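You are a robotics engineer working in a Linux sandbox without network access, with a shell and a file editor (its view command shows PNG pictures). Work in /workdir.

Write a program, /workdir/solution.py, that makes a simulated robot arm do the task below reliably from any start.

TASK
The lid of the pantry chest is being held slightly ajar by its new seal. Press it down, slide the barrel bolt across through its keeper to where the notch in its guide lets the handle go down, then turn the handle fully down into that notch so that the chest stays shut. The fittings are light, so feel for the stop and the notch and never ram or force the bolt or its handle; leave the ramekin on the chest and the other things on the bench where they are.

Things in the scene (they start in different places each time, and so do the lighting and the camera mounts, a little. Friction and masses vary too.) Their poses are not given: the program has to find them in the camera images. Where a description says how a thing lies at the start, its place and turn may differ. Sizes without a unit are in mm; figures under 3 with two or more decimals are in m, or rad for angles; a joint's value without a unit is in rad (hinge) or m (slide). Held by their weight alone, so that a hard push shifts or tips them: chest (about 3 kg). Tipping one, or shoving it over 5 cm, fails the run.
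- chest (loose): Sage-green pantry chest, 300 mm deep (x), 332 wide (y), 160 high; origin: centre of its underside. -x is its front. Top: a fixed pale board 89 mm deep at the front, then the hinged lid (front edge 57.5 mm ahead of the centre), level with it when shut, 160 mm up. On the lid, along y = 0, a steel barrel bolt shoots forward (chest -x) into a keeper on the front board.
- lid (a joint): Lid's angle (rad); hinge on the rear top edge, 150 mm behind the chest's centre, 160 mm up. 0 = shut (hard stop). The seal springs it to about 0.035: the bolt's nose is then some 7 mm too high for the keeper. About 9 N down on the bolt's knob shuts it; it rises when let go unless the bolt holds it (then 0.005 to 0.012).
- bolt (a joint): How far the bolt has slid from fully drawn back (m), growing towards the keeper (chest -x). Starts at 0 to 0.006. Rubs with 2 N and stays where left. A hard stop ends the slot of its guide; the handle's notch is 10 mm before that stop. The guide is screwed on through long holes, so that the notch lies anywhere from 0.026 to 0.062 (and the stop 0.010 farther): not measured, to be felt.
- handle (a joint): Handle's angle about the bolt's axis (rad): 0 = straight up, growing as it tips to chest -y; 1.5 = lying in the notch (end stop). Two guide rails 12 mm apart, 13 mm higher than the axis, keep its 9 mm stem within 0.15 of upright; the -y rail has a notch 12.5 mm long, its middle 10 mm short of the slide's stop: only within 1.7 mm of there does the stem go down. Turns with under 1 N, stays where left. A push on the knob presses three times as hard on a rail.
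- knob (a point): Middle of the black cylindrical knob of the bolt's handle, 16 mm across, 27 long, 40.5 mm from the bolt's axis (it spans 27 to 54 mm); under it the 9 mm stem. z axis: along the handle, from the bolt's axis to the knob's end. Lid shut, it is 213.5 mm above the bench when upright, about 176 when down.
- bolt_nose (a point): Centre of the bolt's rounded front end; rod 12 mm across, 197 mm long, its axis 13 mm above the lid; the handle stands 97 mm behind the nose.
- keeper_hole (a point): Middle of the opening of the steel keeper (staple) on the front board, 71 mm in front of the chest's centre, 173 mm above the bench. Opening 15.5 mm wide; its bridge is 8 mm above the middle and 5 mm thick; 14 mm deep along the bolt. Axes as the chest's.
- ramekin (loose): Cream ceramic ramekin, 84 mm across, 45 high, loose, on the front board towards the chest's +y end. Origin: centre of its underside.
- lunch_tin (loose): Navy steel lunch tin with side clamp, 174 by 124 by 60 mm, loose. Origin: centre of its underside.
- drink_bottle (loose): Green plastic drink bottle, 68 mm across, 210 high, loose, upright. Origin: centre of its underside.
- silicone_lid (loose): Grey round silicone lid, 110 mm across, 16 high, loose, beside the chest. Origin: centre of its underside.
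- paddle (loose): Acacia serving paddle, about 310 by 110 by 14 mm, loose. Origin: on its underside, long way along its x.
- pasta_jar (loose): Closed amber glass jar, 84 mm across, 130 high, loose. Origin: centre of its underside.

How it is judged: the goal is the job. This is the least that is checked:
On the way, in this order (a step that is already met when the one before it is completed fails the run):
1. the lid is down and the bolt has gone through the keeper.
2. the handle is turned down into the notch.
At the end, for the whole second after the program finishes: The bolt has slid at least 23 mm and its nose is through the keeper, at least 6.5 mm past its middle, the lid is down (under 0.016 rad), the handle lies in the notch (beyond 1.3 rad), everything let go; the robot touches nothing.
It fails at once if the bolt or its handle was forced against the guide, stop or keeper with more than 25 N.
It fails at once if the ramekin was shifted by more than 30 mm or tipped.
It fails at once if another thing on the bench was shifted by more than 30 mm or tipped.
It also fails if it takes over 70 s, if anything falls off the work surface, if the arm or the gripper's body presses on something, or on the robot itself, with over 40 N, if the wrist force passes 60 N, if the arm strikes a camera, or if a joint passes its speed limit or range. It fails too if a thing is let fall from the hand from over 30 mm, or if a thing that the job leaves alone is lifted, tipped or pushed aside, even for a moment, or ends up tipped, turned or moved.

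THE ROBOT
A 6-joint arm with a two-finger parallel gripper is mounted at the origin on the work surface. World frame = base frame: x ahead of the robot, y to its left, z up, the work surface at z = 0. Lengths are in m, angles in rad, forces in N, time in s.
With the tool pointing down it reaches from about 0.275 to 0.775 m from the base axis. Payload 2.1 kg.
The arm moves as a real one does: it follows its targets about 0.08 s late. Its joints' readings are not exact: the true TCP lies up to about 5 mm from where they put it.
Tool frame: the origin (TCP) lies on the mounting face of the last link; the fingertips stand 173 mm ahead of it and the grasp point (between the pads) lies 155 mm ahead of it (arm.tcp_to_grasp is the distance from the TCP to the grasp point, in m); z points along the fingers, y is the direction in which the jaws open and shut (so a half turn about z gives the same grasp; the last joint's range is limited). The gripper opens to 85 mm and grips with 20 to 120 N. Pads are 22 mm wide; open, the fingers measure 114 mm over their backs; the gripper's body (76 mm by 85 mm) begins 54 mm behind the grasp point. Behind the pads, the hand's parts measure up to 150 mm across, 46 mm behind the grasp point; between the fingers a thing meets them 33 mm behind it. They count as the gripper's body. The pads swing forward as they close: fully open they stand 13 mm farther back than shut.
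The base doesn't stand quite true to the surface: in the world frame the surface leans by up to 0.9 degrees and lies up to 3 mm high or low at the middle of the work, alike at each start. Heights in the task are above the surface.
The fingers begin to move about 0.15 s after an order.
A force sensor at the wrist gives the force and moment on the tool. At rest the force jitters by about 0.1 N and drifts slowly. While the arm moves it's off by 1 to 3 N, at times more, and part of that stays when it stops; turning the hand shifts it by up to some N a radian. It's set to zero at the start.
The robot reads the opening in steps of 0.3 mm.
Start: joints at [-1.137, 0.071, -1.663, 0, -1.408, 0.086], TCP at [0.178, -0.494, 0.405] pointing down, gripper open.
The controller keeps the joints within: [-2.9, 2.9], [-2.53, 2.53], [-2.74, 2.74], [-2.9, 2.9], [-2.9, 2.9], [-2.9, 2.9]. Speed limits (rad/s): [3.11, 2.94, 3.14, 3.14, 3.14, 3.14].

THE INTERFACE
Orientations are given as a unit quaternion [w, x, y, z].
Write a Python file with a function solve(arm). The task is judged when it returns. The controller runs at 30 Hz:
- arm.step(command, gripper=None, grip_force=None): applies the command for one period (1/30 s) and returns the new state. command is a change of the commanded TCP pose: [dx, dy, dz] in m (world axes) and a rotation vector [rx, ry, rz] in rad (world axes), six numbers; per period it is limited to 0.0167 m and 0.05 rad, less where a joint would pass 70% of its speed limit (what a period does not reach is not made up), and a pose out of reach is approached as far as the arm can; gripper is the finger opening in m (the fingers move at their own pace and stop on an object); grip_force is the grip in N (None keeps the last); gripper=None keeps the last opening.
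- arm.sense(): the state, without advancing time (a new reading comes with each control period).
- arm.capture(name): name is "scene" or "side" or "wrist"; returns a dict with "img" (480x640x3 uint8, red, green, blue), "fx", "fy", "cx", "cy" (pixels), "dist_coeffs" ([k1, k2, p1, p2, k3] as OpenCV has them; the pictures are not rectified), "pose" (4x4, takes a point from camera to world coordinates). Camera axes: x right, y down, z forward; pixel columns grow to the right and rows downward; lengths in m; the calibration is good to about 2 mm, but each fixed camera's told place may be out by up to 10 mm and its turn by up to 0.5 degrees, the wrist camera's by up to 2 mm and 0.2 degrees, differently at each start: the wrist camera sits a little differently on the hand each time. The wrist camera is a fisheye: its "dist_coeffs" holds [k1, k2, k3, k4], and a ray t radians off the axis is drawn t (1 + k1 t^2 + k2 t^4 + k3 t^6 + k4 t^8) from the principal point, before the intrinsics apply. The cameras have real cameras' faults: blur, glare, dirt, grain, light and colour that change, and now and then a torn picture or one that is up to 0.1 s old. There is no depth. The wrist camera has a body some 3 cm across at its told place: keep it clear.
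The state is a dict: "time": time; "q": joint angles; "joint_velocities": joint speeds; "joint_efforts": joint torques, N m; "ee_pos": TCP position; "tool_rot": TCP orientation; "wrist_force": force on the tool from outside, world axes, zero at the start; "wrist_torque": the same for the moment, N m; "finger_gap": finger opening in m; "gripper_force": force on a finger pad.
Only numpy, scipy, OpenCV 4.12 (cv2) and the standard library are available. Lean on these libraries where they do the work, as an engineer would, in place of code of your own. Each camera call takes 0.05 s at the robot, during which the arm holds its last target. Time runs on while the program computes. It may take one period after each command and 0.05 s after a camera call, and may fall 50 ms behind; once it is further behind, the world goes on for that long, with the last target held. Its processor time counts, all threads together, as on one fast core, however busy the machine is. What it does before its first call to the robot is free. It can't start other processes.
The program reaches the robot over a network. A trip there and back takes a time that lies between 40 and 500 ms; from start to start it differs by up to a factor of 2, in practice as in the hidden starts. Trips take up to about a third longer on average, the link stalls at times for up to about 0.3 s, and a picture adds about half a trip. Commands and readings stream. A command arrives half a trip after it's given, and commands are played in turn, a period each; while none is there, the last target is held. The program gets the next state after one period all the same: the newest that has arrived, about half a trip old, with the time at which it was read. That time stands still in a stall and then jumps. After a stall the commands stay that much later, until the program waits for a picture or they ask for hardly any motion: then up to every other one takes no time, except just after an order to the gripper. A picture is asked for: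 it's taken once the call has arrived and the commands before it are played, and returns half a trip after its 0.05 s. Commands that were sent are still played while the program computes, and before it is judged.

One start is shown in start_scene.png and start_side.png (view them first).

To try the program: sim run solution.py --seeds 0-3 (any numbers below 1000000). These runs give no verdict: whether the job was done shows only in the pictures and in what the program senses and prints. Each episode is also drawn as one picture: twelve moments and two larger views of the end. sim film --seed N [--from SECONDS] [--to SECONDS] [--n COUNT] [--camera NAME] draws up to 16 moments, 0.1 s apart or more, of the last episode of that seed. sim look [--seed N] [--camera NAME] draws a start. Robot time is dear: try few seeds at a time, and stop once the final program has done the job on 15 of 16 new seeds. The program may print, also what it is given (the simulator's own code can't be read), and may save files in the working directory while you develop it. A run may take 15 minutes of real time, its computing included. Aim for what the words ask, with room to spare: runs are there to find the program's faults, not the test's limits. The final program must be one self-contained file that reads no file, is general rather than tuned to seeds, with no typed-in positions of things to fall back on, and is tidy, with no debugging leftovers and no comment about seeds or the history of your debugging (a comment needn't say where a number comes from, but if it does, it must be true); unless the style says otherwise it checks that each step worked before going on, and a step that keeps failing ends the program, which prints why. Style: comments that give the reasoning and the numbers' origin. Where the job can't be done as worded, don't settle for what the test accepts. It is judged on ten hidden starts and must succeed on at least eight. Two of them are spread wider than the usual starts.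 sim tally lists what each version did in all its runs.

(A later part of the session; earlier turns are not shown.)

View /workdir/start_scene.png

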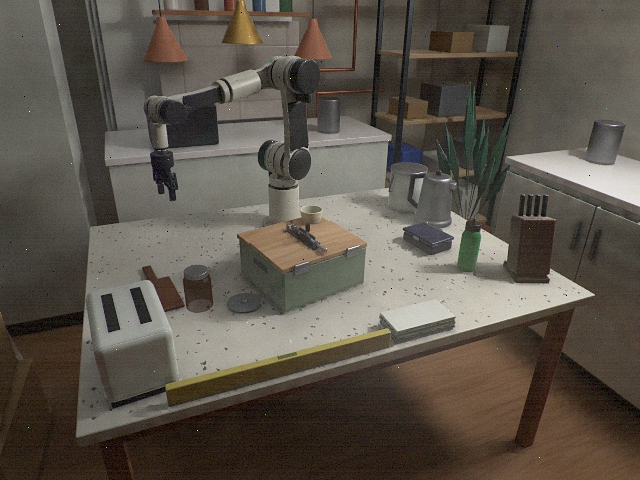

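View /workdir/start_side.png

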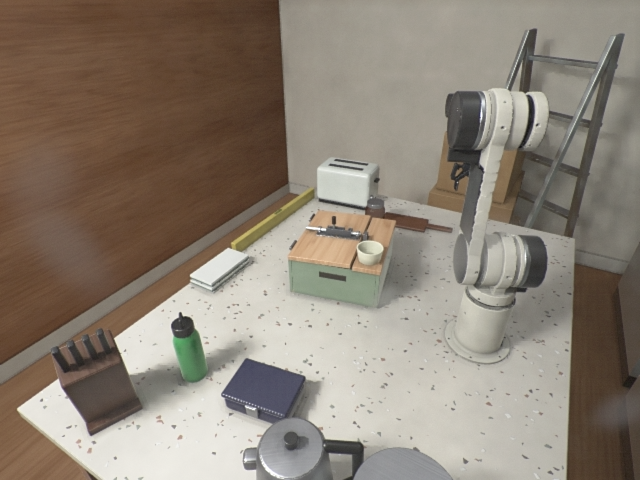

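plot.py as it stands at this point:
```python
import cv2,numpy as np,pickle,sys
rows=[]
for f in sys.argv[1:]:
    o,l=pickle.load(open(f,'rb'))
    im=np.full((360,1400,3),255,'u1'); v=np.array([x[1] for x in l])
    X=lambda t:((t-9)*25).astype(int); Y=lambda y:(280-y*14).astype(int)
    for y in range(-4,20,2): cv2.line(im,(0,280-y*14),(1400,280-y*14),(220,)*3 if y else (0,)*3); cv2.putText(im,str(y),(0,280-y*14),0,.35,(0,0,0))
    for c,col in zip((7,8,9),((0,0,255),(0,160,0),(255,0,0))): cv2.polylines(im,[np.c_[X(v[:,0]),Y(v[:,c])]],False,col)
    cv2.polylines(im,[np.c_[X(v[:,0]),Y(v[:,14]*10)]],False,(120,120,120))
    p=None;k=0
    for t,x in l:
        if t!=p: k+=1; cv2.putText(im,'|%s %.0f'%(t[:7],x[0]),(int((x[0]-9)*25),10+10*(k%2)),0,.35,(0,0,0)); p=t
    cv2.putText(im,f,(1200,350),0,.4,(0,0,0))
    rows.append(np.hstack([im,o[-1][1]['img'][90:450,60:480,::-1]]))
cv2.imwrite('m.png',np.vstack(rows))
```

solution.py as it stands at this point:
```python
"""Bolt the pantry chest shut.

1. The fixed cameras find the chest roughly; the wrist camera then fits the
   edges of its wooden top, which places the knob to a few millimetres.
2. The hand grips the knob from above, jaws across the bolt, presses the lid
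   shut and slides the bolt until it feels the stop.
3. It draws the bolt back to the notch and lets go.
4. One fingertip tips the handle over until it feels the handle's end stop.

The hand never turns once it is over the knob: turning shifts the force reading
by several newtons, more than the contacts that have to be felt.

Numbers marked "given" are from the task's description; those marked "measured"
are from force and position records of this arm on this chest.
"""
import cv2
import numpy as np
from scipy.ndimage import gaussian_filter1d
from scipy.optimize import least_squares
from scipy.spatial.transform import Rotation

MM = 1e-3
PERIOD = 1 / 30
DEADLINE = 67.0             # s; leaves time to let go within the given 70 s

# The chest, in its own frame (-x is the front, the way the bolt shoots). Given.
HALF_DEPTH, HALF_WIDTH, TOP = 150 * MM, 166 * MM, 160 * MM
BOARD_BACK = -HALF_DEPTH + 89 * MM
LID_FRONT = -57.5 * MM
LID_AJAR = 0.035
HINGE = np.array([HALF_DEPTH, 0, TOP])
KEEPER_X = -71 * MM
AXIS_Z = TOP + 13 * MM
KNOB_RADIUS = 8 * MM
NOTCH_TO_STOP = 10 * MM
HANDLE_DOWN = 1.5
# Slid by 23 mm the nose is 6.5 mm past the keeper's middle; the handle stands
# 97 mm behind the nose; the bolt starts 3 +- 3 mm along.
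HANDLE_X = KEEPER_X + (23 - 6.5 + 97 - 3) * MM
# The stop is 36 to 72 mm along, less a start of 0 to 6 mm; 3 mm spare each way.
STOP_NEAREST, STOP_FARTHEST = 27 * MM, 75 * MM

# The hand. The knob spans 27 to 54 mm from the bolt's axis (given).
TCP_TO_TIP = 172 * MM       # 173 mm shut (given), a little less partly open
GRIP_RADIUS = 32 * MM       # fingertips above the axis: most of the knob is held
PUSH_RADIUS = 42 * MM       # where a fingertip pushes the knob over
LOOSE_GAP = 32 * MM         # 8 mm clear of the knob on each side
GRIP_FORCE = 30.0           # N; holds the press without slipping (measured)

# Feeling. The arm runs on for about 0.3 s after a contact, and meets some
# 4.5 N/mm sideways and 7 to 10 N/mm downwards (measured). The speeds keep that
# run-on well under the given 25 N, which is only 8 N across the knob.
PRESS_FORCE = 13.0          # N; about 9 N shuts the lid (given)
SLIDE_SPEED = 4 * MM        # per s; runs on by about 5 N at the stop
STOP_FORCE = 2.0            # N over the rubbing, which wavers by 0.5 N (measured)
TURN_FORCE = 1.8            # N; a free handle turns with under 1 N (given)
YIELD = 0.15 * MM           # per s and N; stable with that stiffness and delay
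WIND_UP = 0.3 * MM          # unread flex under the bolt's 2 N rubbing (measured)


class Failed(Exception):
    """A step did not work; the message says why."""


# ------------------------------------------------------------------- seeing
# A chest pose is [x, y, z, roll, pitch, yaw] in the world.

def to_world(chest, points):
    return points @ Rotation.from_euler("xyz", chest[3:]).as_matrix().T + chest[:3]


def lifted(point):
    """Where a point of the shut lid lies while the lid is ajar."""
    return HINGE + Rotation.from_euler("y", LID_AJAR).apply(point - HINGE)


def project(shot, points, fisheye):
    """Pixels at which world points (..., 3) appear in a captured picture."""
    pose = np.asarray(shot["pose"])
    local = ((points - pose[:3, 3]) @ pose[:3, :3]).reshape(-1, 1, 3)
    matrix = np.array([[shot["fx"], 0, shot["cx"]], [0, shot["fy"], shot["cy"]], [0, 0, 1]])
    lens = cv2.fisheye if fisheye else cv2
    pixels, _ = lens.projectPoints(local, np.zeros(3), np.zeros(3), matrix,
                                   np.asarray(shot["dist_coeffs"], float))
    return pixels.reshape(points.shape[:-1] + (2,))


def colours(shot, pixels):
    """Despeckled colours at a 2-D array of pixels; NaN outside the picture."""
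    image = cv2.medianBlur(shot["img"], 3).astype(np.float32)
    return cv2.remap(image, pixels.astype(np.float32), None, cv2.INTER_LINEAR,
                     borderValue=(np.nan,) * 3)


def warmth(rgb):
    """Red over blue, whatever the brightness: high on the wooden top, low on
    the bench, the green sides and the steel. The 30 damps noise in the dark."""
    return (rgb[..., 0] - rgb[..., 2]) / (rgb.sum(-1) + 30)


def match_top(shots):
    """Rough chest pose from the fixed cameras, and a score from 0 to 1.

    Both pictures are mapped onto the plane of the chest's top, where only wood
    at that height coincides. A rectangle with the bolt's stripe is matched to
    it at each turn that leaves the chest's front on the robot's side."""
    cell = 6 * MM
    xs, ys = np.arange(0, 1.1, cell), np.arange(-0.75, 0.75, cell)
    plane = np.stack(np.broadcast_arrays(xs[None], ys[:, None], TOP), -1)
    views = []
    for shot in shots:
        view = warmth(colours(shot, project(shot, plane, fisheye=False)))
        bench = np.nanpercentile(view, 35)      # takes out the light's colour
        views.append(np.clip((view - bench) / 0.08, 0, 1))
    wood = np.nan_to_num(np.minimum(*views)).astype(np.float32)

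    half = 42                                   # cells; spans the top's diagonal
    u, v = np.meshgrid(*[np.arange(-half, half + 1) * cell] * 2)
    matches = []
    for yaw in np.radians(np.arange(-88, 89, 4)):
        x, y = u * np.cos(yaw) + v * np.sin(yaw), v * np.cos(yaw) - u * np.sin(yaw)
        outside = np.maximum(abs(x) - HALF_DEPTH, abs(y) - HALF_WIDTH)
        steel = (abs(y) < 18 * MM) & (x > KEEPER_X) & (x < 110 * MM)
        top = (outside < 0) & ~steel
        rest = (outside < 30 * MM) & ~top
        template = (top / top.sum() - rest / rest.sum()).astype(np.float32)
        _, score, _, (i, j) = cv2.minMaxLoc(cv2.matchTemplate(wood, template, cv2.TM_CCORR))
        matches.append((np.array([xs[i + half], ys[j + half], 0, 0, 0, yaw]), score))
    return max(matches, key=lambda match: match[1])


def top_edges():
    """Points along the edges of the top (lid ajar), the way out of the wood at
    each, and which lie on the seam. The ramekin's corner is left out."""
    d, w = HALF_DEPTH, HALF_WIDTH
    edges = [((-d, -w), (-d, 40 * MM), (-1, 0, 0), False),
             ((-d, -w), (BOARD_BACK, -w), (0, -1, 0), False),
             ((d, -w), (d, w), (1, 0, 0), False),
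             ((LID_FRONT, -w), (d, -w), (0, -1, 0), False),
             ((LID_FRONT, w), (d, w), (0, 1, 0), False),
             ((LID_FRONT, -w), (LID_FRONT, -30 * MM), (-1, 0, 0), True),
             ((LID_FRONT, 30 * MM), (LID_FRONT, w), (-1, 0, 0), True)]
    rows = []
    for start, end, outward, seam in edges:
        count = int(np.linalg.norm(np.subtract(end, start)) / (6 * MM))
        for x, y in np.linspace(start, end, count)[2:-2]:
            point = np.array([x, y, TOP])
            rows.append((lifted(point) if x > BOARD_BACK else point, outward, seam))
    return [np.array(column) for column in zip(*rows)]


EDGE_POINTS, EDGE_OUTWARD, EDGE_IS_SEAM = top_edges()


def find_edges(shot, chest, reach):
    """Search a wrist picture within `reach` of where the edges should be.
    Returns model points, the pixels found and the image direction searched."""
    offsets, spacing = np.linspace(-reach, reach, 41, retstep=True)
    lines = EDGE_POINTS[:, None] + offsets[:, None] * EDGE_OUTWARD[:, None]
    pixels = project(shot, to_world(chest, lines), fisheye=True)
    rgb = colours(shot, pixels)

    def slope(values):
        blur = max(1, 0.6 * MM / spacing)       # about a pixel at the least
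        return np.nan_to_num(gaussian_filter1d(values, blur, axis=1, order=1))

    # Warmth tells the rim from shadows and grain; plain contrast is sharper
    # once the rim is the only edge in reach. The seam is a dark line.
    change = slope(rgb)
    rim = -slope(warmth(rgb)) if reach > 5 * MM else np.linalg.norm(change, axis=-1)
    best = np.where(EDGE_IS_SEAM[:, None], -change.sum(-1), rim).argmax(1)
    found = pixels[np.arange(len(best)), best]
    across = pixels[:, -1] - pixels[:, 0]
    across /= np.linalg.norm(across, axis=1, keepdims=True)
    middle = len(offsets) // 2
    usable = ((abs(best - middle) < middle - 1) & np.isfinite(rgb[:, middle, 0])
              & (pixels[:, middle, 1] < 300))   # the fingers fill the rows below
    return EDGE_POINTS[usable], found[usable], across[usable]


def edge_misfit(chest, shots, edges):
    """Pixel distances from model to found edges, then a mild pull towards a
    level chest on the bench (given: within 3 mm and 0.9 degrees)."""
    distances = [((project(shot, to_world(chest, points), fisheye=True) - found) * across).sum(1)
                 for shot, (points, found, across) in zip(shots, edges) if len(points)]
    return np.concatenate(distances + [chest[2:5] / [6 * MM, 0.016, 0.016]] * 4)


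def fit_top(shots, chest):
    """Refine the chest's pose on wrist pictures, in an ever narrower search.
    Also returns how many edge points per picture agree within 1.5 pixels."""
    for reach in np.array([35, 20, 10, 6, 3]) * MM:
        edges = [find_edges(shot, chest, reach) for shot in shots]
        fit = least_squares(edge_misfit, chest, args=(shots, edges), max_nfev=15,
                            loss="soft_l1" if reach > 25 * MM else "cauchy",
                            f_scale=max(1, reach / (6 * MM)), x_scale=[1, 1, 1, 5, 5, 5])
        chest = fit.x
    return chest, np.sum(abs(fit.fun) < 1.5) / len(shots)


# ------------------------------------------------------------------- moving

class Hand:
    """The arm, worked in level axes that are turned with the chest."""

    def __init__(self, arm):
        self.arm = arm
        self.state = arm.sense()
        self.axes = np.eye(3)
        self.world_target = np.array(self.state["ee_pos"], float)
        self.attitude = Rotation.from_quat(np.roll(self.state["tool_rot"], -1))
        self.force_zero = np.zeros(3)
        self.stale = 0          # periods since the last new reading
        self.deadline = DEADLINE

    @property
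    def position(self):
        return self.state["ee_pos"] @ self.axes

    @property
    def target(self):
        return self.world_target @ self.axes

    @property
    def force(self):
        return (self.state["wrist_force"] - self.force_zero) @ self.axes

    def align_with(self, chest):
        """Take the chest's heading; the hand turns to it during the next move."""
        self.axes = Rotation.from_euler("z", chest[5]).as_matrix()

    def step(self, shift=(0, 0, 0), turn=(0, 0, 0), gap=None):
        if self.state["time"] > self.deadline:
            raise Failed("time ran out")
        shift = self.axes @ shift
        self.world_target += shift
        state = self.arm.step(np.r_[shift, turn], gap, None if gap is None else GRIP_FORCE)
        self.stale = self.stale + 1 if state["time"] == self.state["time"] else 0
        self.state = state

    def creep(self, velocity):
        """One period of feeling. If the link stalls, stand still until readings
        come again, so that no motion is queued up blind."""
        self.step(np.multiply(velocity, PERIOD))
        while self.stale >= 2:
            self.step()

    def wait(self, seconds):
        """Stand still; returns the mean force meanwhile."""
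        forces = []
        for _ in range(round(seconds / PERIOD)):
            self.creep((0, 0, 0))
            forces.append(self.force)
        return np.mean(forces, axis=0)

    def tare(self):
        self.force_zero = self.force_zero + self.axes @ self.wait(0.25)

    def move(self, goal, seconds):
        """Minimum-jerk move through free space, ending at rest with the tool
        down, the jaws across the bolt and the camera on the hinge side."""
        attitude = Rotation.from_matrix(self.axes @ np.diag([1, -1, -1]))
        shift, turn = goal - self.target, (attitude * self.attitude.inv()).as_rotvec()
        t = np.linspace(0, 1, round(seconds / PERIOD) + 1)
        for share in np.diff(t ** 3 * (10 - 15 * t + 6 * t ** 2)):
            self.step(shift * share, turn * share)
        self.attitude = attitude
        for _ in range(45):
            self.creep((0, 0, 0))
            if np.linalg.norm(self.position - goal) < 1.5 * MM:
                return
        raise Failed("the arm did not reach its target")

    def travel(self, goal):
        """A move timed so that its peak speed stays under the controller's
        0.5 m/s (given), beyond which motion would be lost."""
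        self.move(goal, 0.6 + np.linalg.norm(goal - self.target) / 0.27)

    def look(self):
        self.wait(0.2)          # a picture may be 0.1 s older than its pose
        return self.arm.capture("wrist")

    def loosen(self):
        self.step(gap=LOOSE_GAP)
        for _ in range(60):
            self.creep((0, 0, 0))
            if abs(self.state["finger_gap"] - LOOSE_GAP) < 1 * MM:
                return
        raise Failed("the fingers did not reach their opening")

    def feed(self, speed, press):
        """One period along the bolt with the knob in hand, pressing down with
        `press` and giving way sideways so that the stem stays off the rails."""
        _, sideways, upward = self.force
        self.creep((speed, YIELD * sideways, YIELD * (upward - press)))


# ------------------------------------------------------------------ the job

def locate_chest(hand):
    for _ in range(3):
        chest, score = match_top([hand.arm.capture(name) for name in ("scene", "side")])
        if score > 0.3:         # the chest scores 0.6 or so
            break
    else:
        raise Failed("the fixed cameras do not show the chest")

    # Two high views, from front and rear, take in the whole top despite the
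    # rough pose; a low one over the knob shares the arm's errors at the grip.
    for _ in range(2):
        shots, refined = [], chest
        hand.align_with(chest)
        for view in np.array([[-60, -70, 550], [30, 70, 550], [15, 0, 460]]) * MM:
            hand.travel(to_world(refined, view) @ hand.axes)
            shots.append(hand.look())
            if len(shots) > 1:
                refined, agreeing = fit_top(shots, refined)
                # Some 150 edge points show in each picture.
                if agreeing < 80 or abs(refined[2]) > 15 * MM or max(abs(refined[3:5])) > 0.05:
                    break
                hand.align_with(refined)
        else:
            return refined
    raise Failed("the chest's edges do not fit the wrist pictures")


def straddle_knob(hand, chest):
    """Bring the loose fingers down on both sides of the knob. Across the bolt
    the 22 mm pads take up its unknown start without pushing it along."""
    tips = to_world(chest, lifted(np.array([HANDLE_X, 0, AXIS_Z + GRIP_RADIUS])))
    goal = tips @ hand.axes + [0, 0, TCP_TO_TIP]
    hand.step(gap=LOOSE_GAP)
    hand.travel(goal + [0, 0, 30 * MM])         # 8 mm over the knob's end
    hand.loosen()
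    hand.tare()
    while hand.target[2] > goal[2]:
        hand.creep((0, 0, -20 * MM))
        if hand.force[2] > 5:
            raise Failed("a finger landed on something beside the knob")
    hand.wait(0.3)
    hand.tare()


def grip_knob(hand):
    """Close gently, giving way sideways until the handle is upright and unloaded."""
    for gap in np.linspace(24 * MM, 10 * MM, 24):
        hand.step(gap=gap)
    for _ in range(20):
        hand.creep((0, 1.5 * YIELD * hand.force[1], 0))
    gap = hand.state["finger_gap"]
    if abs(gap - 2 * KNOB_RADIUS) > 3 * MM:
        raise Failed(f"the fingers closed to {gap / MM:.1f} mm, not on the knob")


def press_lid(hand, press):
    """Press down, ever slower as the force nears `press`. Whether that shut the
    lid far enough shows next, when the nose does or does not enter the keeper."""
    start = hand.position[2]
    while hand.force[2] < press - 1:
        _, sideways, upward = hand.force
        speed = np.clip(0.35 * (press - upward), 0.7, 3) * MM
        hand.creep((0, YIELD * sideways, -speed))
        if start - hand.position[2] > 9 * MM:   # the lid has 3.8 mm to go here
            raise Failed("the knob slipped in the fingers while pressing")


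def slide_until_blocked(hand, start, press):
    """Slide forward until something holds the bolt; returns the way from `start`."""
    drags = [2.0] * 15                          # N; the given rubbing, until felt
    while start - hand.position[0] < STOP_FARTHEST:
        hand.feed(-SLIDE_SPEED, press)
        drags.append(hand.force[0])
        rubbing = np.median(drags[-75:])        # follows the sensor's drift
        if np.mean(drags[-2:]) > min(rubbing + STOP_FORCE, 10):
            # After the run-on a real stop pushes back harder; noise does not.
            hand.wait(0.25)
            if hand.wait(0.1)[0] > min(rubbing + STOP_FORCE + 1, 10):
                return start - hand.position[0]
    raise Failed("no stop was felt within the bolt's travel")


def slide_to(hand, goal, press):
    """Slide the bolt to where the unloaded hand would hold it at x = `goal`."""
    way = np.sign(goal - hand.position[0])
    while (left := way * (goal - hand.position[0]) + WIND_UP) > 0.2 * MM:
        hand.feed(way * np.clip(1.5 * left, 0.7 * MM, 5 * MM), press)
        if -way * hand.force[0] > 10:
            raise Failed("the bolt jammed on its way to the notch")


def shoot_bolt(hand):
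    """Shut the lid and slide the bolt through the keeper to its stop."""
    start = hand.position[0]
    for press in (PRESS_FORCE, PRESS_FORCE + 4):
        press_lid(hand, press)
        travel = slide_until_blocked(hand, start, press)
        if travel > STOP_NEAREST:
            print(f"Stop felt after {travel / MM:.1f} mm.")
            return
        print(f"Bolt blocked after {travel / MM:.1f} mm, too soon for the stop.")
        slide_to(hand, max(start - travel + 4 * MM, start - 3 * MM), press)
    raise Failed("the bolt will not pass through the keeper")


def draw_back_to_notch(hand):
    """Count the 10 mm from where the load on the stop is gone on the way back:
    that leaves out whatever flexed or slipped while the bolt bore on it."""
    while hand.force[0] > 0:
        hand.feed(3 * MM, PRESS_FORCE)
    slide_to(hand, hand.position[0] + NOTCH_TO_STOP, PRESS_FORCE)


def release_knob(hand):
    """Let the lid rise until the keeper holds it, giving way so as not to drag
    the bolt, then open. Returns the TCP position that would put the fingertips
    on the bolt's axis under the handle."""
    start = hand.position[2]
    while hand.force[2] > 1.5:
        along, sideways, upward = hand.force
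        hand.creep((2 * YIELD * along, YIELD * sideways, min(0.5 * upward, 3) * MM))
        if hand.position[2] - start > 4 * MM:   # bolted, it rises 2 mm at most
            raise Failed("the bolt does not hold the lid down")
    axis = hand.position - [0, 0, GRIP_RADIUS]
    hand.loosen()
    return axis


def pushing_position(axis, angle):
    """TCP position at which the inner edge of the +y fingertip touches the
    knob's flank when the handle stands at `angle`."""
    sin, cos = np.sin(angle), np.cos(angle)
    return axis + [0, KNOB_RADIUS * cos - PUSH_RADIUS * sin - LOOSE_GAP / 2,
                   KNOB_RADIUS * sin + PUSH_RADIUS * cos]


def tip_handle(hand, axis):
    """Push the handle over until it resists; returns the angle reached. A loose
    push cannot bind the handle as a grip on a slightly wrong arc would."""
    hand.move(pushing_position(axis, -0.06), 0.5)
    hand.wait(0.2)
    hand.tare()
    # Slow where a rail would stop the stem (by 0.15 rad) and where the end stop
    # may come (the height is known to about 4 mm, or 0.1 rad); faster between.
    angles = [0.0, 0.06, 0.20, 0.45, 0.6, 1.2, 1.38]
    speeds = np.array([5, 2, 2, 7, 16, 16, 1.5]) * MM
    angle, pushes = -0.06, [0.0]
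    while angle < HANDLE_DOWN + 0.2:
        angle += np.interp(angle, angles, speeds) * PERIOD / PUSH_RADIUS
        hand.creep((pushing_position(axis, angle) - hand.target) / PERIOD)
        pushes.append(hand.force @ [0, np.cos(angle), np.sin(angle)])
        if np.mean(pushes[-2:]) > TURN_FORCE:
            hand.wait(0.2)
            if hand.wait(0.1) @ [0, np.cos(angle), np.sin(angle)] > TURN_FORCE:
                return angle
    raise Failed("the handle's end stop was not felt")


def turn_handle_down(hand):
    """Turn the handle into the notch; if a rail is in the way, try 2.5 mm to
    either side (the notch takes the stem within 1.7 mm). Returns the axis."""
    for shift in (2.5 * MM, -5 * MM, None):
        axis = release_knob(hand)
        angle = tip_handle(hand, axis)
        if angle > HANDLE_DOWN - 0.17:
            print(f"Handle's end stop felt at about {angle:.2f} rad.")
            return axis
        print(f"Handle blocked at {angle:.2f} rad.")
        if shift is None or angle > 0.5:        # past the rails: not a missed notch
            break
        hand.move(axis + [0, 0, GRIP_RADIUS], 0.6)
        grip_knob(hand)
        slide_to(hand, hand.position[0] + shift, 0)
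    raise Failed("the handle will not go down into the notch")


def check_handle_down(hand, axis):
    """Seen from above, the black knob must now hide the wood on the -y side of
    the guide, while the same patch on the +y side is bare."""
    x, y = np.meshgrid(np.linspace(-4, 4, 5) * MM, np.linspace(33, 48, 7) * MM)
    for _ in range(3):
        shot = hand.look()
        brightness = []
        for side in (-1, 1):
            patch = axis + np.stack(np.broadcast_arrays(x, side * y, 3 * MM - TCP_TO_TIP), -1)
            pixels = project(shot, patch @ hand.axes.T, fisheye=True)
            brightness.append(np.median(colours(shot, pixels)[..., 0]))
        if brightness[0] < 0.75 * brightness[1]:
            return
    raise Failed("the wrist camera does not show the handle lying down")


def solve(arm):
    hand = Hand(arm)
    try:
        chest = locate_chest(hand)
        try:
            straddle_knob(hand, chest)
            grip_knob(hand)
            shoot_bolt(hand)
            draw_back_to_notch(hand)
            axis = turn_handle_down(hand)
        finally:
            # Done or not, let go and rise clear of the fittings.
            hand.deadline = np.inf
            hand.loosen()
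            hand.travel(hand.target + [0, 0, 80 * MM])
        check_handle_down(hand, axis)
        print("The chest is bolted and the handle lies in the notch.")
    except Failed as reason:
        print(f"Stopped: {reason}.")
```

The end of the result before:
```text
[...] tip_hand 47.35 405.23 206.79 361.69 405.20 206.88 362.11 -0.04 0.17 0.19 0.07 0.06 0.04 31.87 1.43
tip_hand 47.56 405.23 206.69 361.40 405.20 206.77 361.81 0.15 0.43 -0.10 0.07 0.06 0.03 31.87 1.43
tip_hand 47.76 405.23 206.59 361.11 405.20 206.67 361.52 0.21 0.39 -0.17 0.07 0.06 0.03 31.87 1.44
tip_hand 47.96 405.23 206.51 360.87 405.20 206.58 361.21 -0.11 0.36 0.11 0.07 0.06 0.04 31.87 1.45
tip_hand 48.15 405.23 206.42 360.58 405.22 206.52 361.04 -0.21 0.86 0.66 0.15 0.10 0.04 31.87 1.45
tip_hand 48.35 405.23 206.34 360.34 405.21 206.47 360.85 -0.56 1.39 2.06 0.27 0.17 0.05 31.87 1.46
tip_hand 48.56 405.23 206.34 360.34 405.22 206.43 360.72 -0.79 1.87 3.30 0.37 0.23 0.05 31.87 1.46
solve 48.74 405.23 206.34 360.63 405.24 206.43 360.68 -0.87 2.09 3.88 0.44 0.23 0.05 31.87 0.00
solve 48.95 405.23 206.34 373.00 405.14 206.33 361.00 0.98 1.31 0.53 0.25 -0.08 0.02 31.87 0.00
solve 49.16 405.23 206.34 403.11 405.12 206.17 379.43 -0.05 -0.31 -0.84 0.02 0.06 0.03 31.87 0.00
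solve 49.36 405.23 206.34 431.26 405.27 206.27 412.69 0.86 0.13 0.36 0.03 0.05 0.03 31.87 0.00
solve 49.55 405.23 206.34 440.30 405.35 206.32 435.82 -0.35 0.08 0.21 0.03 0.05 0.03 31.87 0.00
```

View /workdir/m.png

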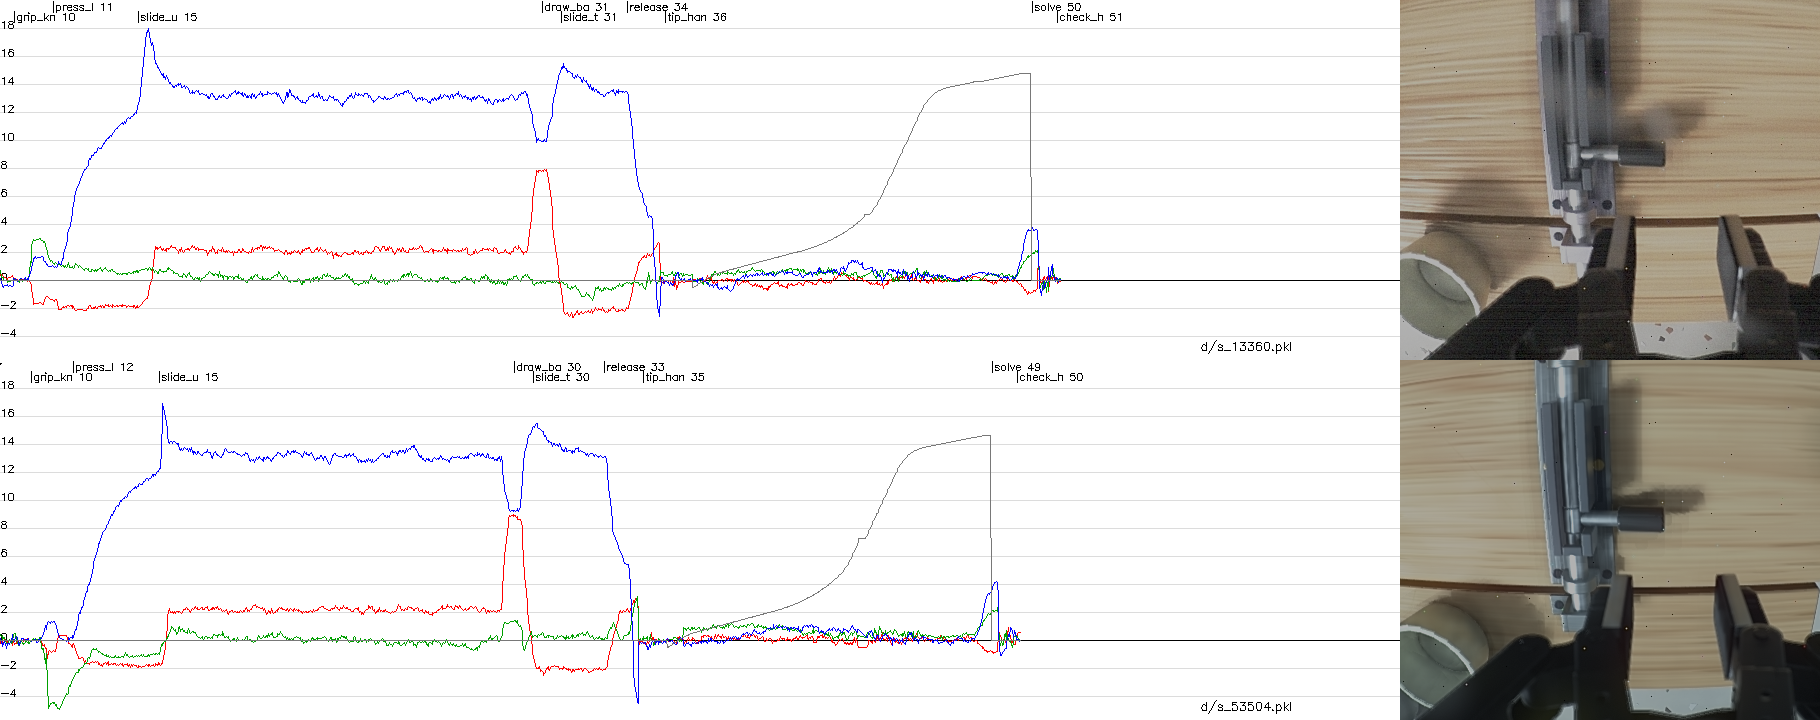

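```bash
cd /workdir; python3 - <<'E'
s=open('solution.py').read()
def rep(a,b):
    global s
    assert s.count(a)==1,a
    s=s.replace(a,b)
rep('''STOP_FORCE = 2.0            # N over the rubbing, which wavers by 0.5 N (measured)
TURN_FORCE = 1.8            # N; a free handle turns with under 1 N (given)
''','')
rep('''# ------------------------------------------------------------------ the job
''','''class Feeler:
    """Tells a hard contact from rubbing and from the force sensor's errors.

    The median of the last 2.5 s of motion follows both rubbing and drift, up to
    three times the expected `rubbing`. A force `rise` above it halts the hand.
    After the run-on a real contact pushes back harder still; noise does not."""

    def __init__(self, hand, rubbing, rise):
        self.hand, self.rise, self.most_rubbing = hand, rise, 3 * rubbing
        self.forces = [rubbing] * 30
        self.checked_at = 0

    def blocked(self, direction):
        """Call after each period of motion with the way a contact would push."""
        self.forces.append(self.hand.force @ direction)
        rubbing = min(np.median(self.forces[-75:]), self.most_rubbing)
        # Between two halts the hand gets three periods, so that it inches on.
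        if np.mean(self.forces[-2:]) < rubbing + self.rise or len(self.forces) < self.checked_at + 3:
            return False
        self.checked_at = len(self.forces)
        self.hand.wait(0.25)
        return self.hand.wait(0.1) @ direction > rubbing + self.rise + 1


# ------------------------------------------------------------------ the job
''')
rep('''    while hand.target[2] > goal[2]:
        hand.creep((0, 0, -20 * MM))
        if hand.force[2] > 5:
            raise Failed("a finger landed on something beside the knob")
''','''    feeler = Feeler(hand, rubbing=0, rise=3)
    while hand.target[2] > goal[2]:
        hand.creep((0, 0, -20 * MM))
        if feeler.blocked([0, 0, 1]):
            raise Failed("a finger met something on its way down around the knob")
''')
rep("np.clip(0.35 * (press - upward), 0.7, 3)","np.clip(0.4 * (press - upward), 1, 3.5)")
rep('''    drags = [2.0] * 15                          # N; the given rubbing, until felt
''','''    # It rubs with 2 N (given); the reading wavers by 0.5 N (measured).
    feeler = Feeler(hand, rubbing=2, rise=2)
''')
a=s.index("        drags.append(");b=s.index('    raise Failed("no stop was')
s=s[:a]+'''        if feeler.blocked([1, 0, 0]):
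            return start - hand.position[0]
'''+s[b:]
rep("max(start - travel + 4 * MM, start - 3 * MM)","min(hand.position[0] + 4 * MM, start)")
rep('''    while hand.force[2] > 1.5:
        along, sideways, upward = hand.force
        hand.creep((2 * YIELD * along, YIELD * sideways, min(0.5 * upward, 3) * MM))
        if hand.position[2] - start > 4 * MM:   # bolted, it rises 2 mm at most
''','''    while hand.force[2] > 2:
        along, sideways, upward = hand.force
        rise = min(0.35 * upward, 3) * MM
        # Some 54 mm above the hinge and 150 mm ahead of it, the knob swings back.
        hand.creep((YIELD * along + rise * 54 / 150, YIELD * sideways, rise))
        if hand.position[2] - start > 4 * MM:   # bolted, it rises about 2 mm
''')
rep('''    angle, pushes = -0.06, [0.0]
''','''    feeler = Feeler(hand, rubbing=0.8, rise=1)  # it turns with under 1 N (given)
''')
rep('''    hand.move(pushing_position(axis, -0.06), 0.5)
''','''    angle = -0.06                               # 2.5 mm short of the upright knob
    hand.move(pushing_position(axis, angle), 0.5)
''')
a=s.index("        pushes.append(");b=s.index('''    raise Failed("the handle's end''')
s=s[:a]+'''        if feeler.blocked([0, np.cos(angle), np.sin(angle)]):
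            return angle
'''+s[b:]
rep("0.6, 1.2, 1.38]","0.6, 1.2, 1.37]")
open('solution.py','w').write(s)
E
# deliberate faults: notch aimed 4.5 mm wrong; first press far too weak
sed 's/^NOTCH_TO_STOP = 10/NOTCH_TO_STOP = 14.5/' solution.py | cat - wrap.py > fault_notch.py
sed 's/for press in (PRESS_FORCE, /for press in (4, /; s/^NOTCH_TO_STOP = 10/NOTCH_TO_STOP = 7.5/' solution.py | cat - wrap.py > fault_press.py
sim run fault_notch.py --seeds 2; sim run fault_press.py --seeds 3; python3 plot.py $(ls -tr d/s_* | tail -2)
```

View /workdir/m.png

```text
seed 2: ran (50.93 s)
  peaks (forces smoothed over 0.04 s; joint_speed as a share of its limit): {'wrist_N': 17.99, 'joint_speed': 0.29}
  printed:
    score 0.63
    fit [ 0.4985  0.0372 -0.0007 -0.0062 -0.0015  0.4055] 118 moved [-0.012 -0.011  0.056]
    fit [ 0.4978  0.0371 -0.0005 -0.0059 -0.0021  0.403 ] 110 moved [-0.001 -0.    -0.003]
    Stop felt after 41.6 mm.
    Handle's end stop felt at about 1.43 rad.
    The chest is bolted and the handle lies in the notch.
    d/s_1685.pkl
    grip_knob@10 1.2/0.6/1.3 | press_lid@12 2.4/2.2/12.1 | slide_unt@14 8.7/1.2/18.0 | draw_back@26 8.6/2.5/15.7 | slide_to@27 2.5/2.4/15.9 | release_k@30 2.5/3.4/13.1 | tip_handl@32 2.3/2.4/3.7 | solve@48 0.9/2.0/3.2
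seed 2 drawn, picture: /workdir/pics/film_10_2.png
1 run
seed 3: ran (47.15 s)
  peaks (forces smoothed over 0.04 s; joint_speed as a share of its limit): {'wrist_N': 12.41, 'joint_speed': 0.26}
  printed:
    score 0.64
    fit [ 0.5202 -0.0564 -0.0016  0.0066 -0.0065  0.0834] 133 moved [-0.008  0.016  0.014]
    fit [ 0.52   -0.0566 -0.0013  0.0034 -0.0061  0.0835] 122 moved [-0. -0.  0.]
    Stop felt after 51.6 mm.
    Handle's end stop felt at about 1.45 rad.
    The chest is bolted and the handle lies in the notch.
    d/s_30816.pkl
    grip_knob@9 1.6/1.2/1.9 | press_lid@11 2.1/1.0/3.2 | slide_unt@12 9.7/0.7/5.3 | draw_back@26 9.7/1.2/6.2 | slide_to@27 2.2/2.6/12.1 | release_k@29 2.9/3.3/12.2 | tip_handl@31 1.0/2.1/3.1 | solve@44 1.1/2.4/3.4
seed 3 drawn, picture: /workdir/pics/film_11_3.png
1 run
```

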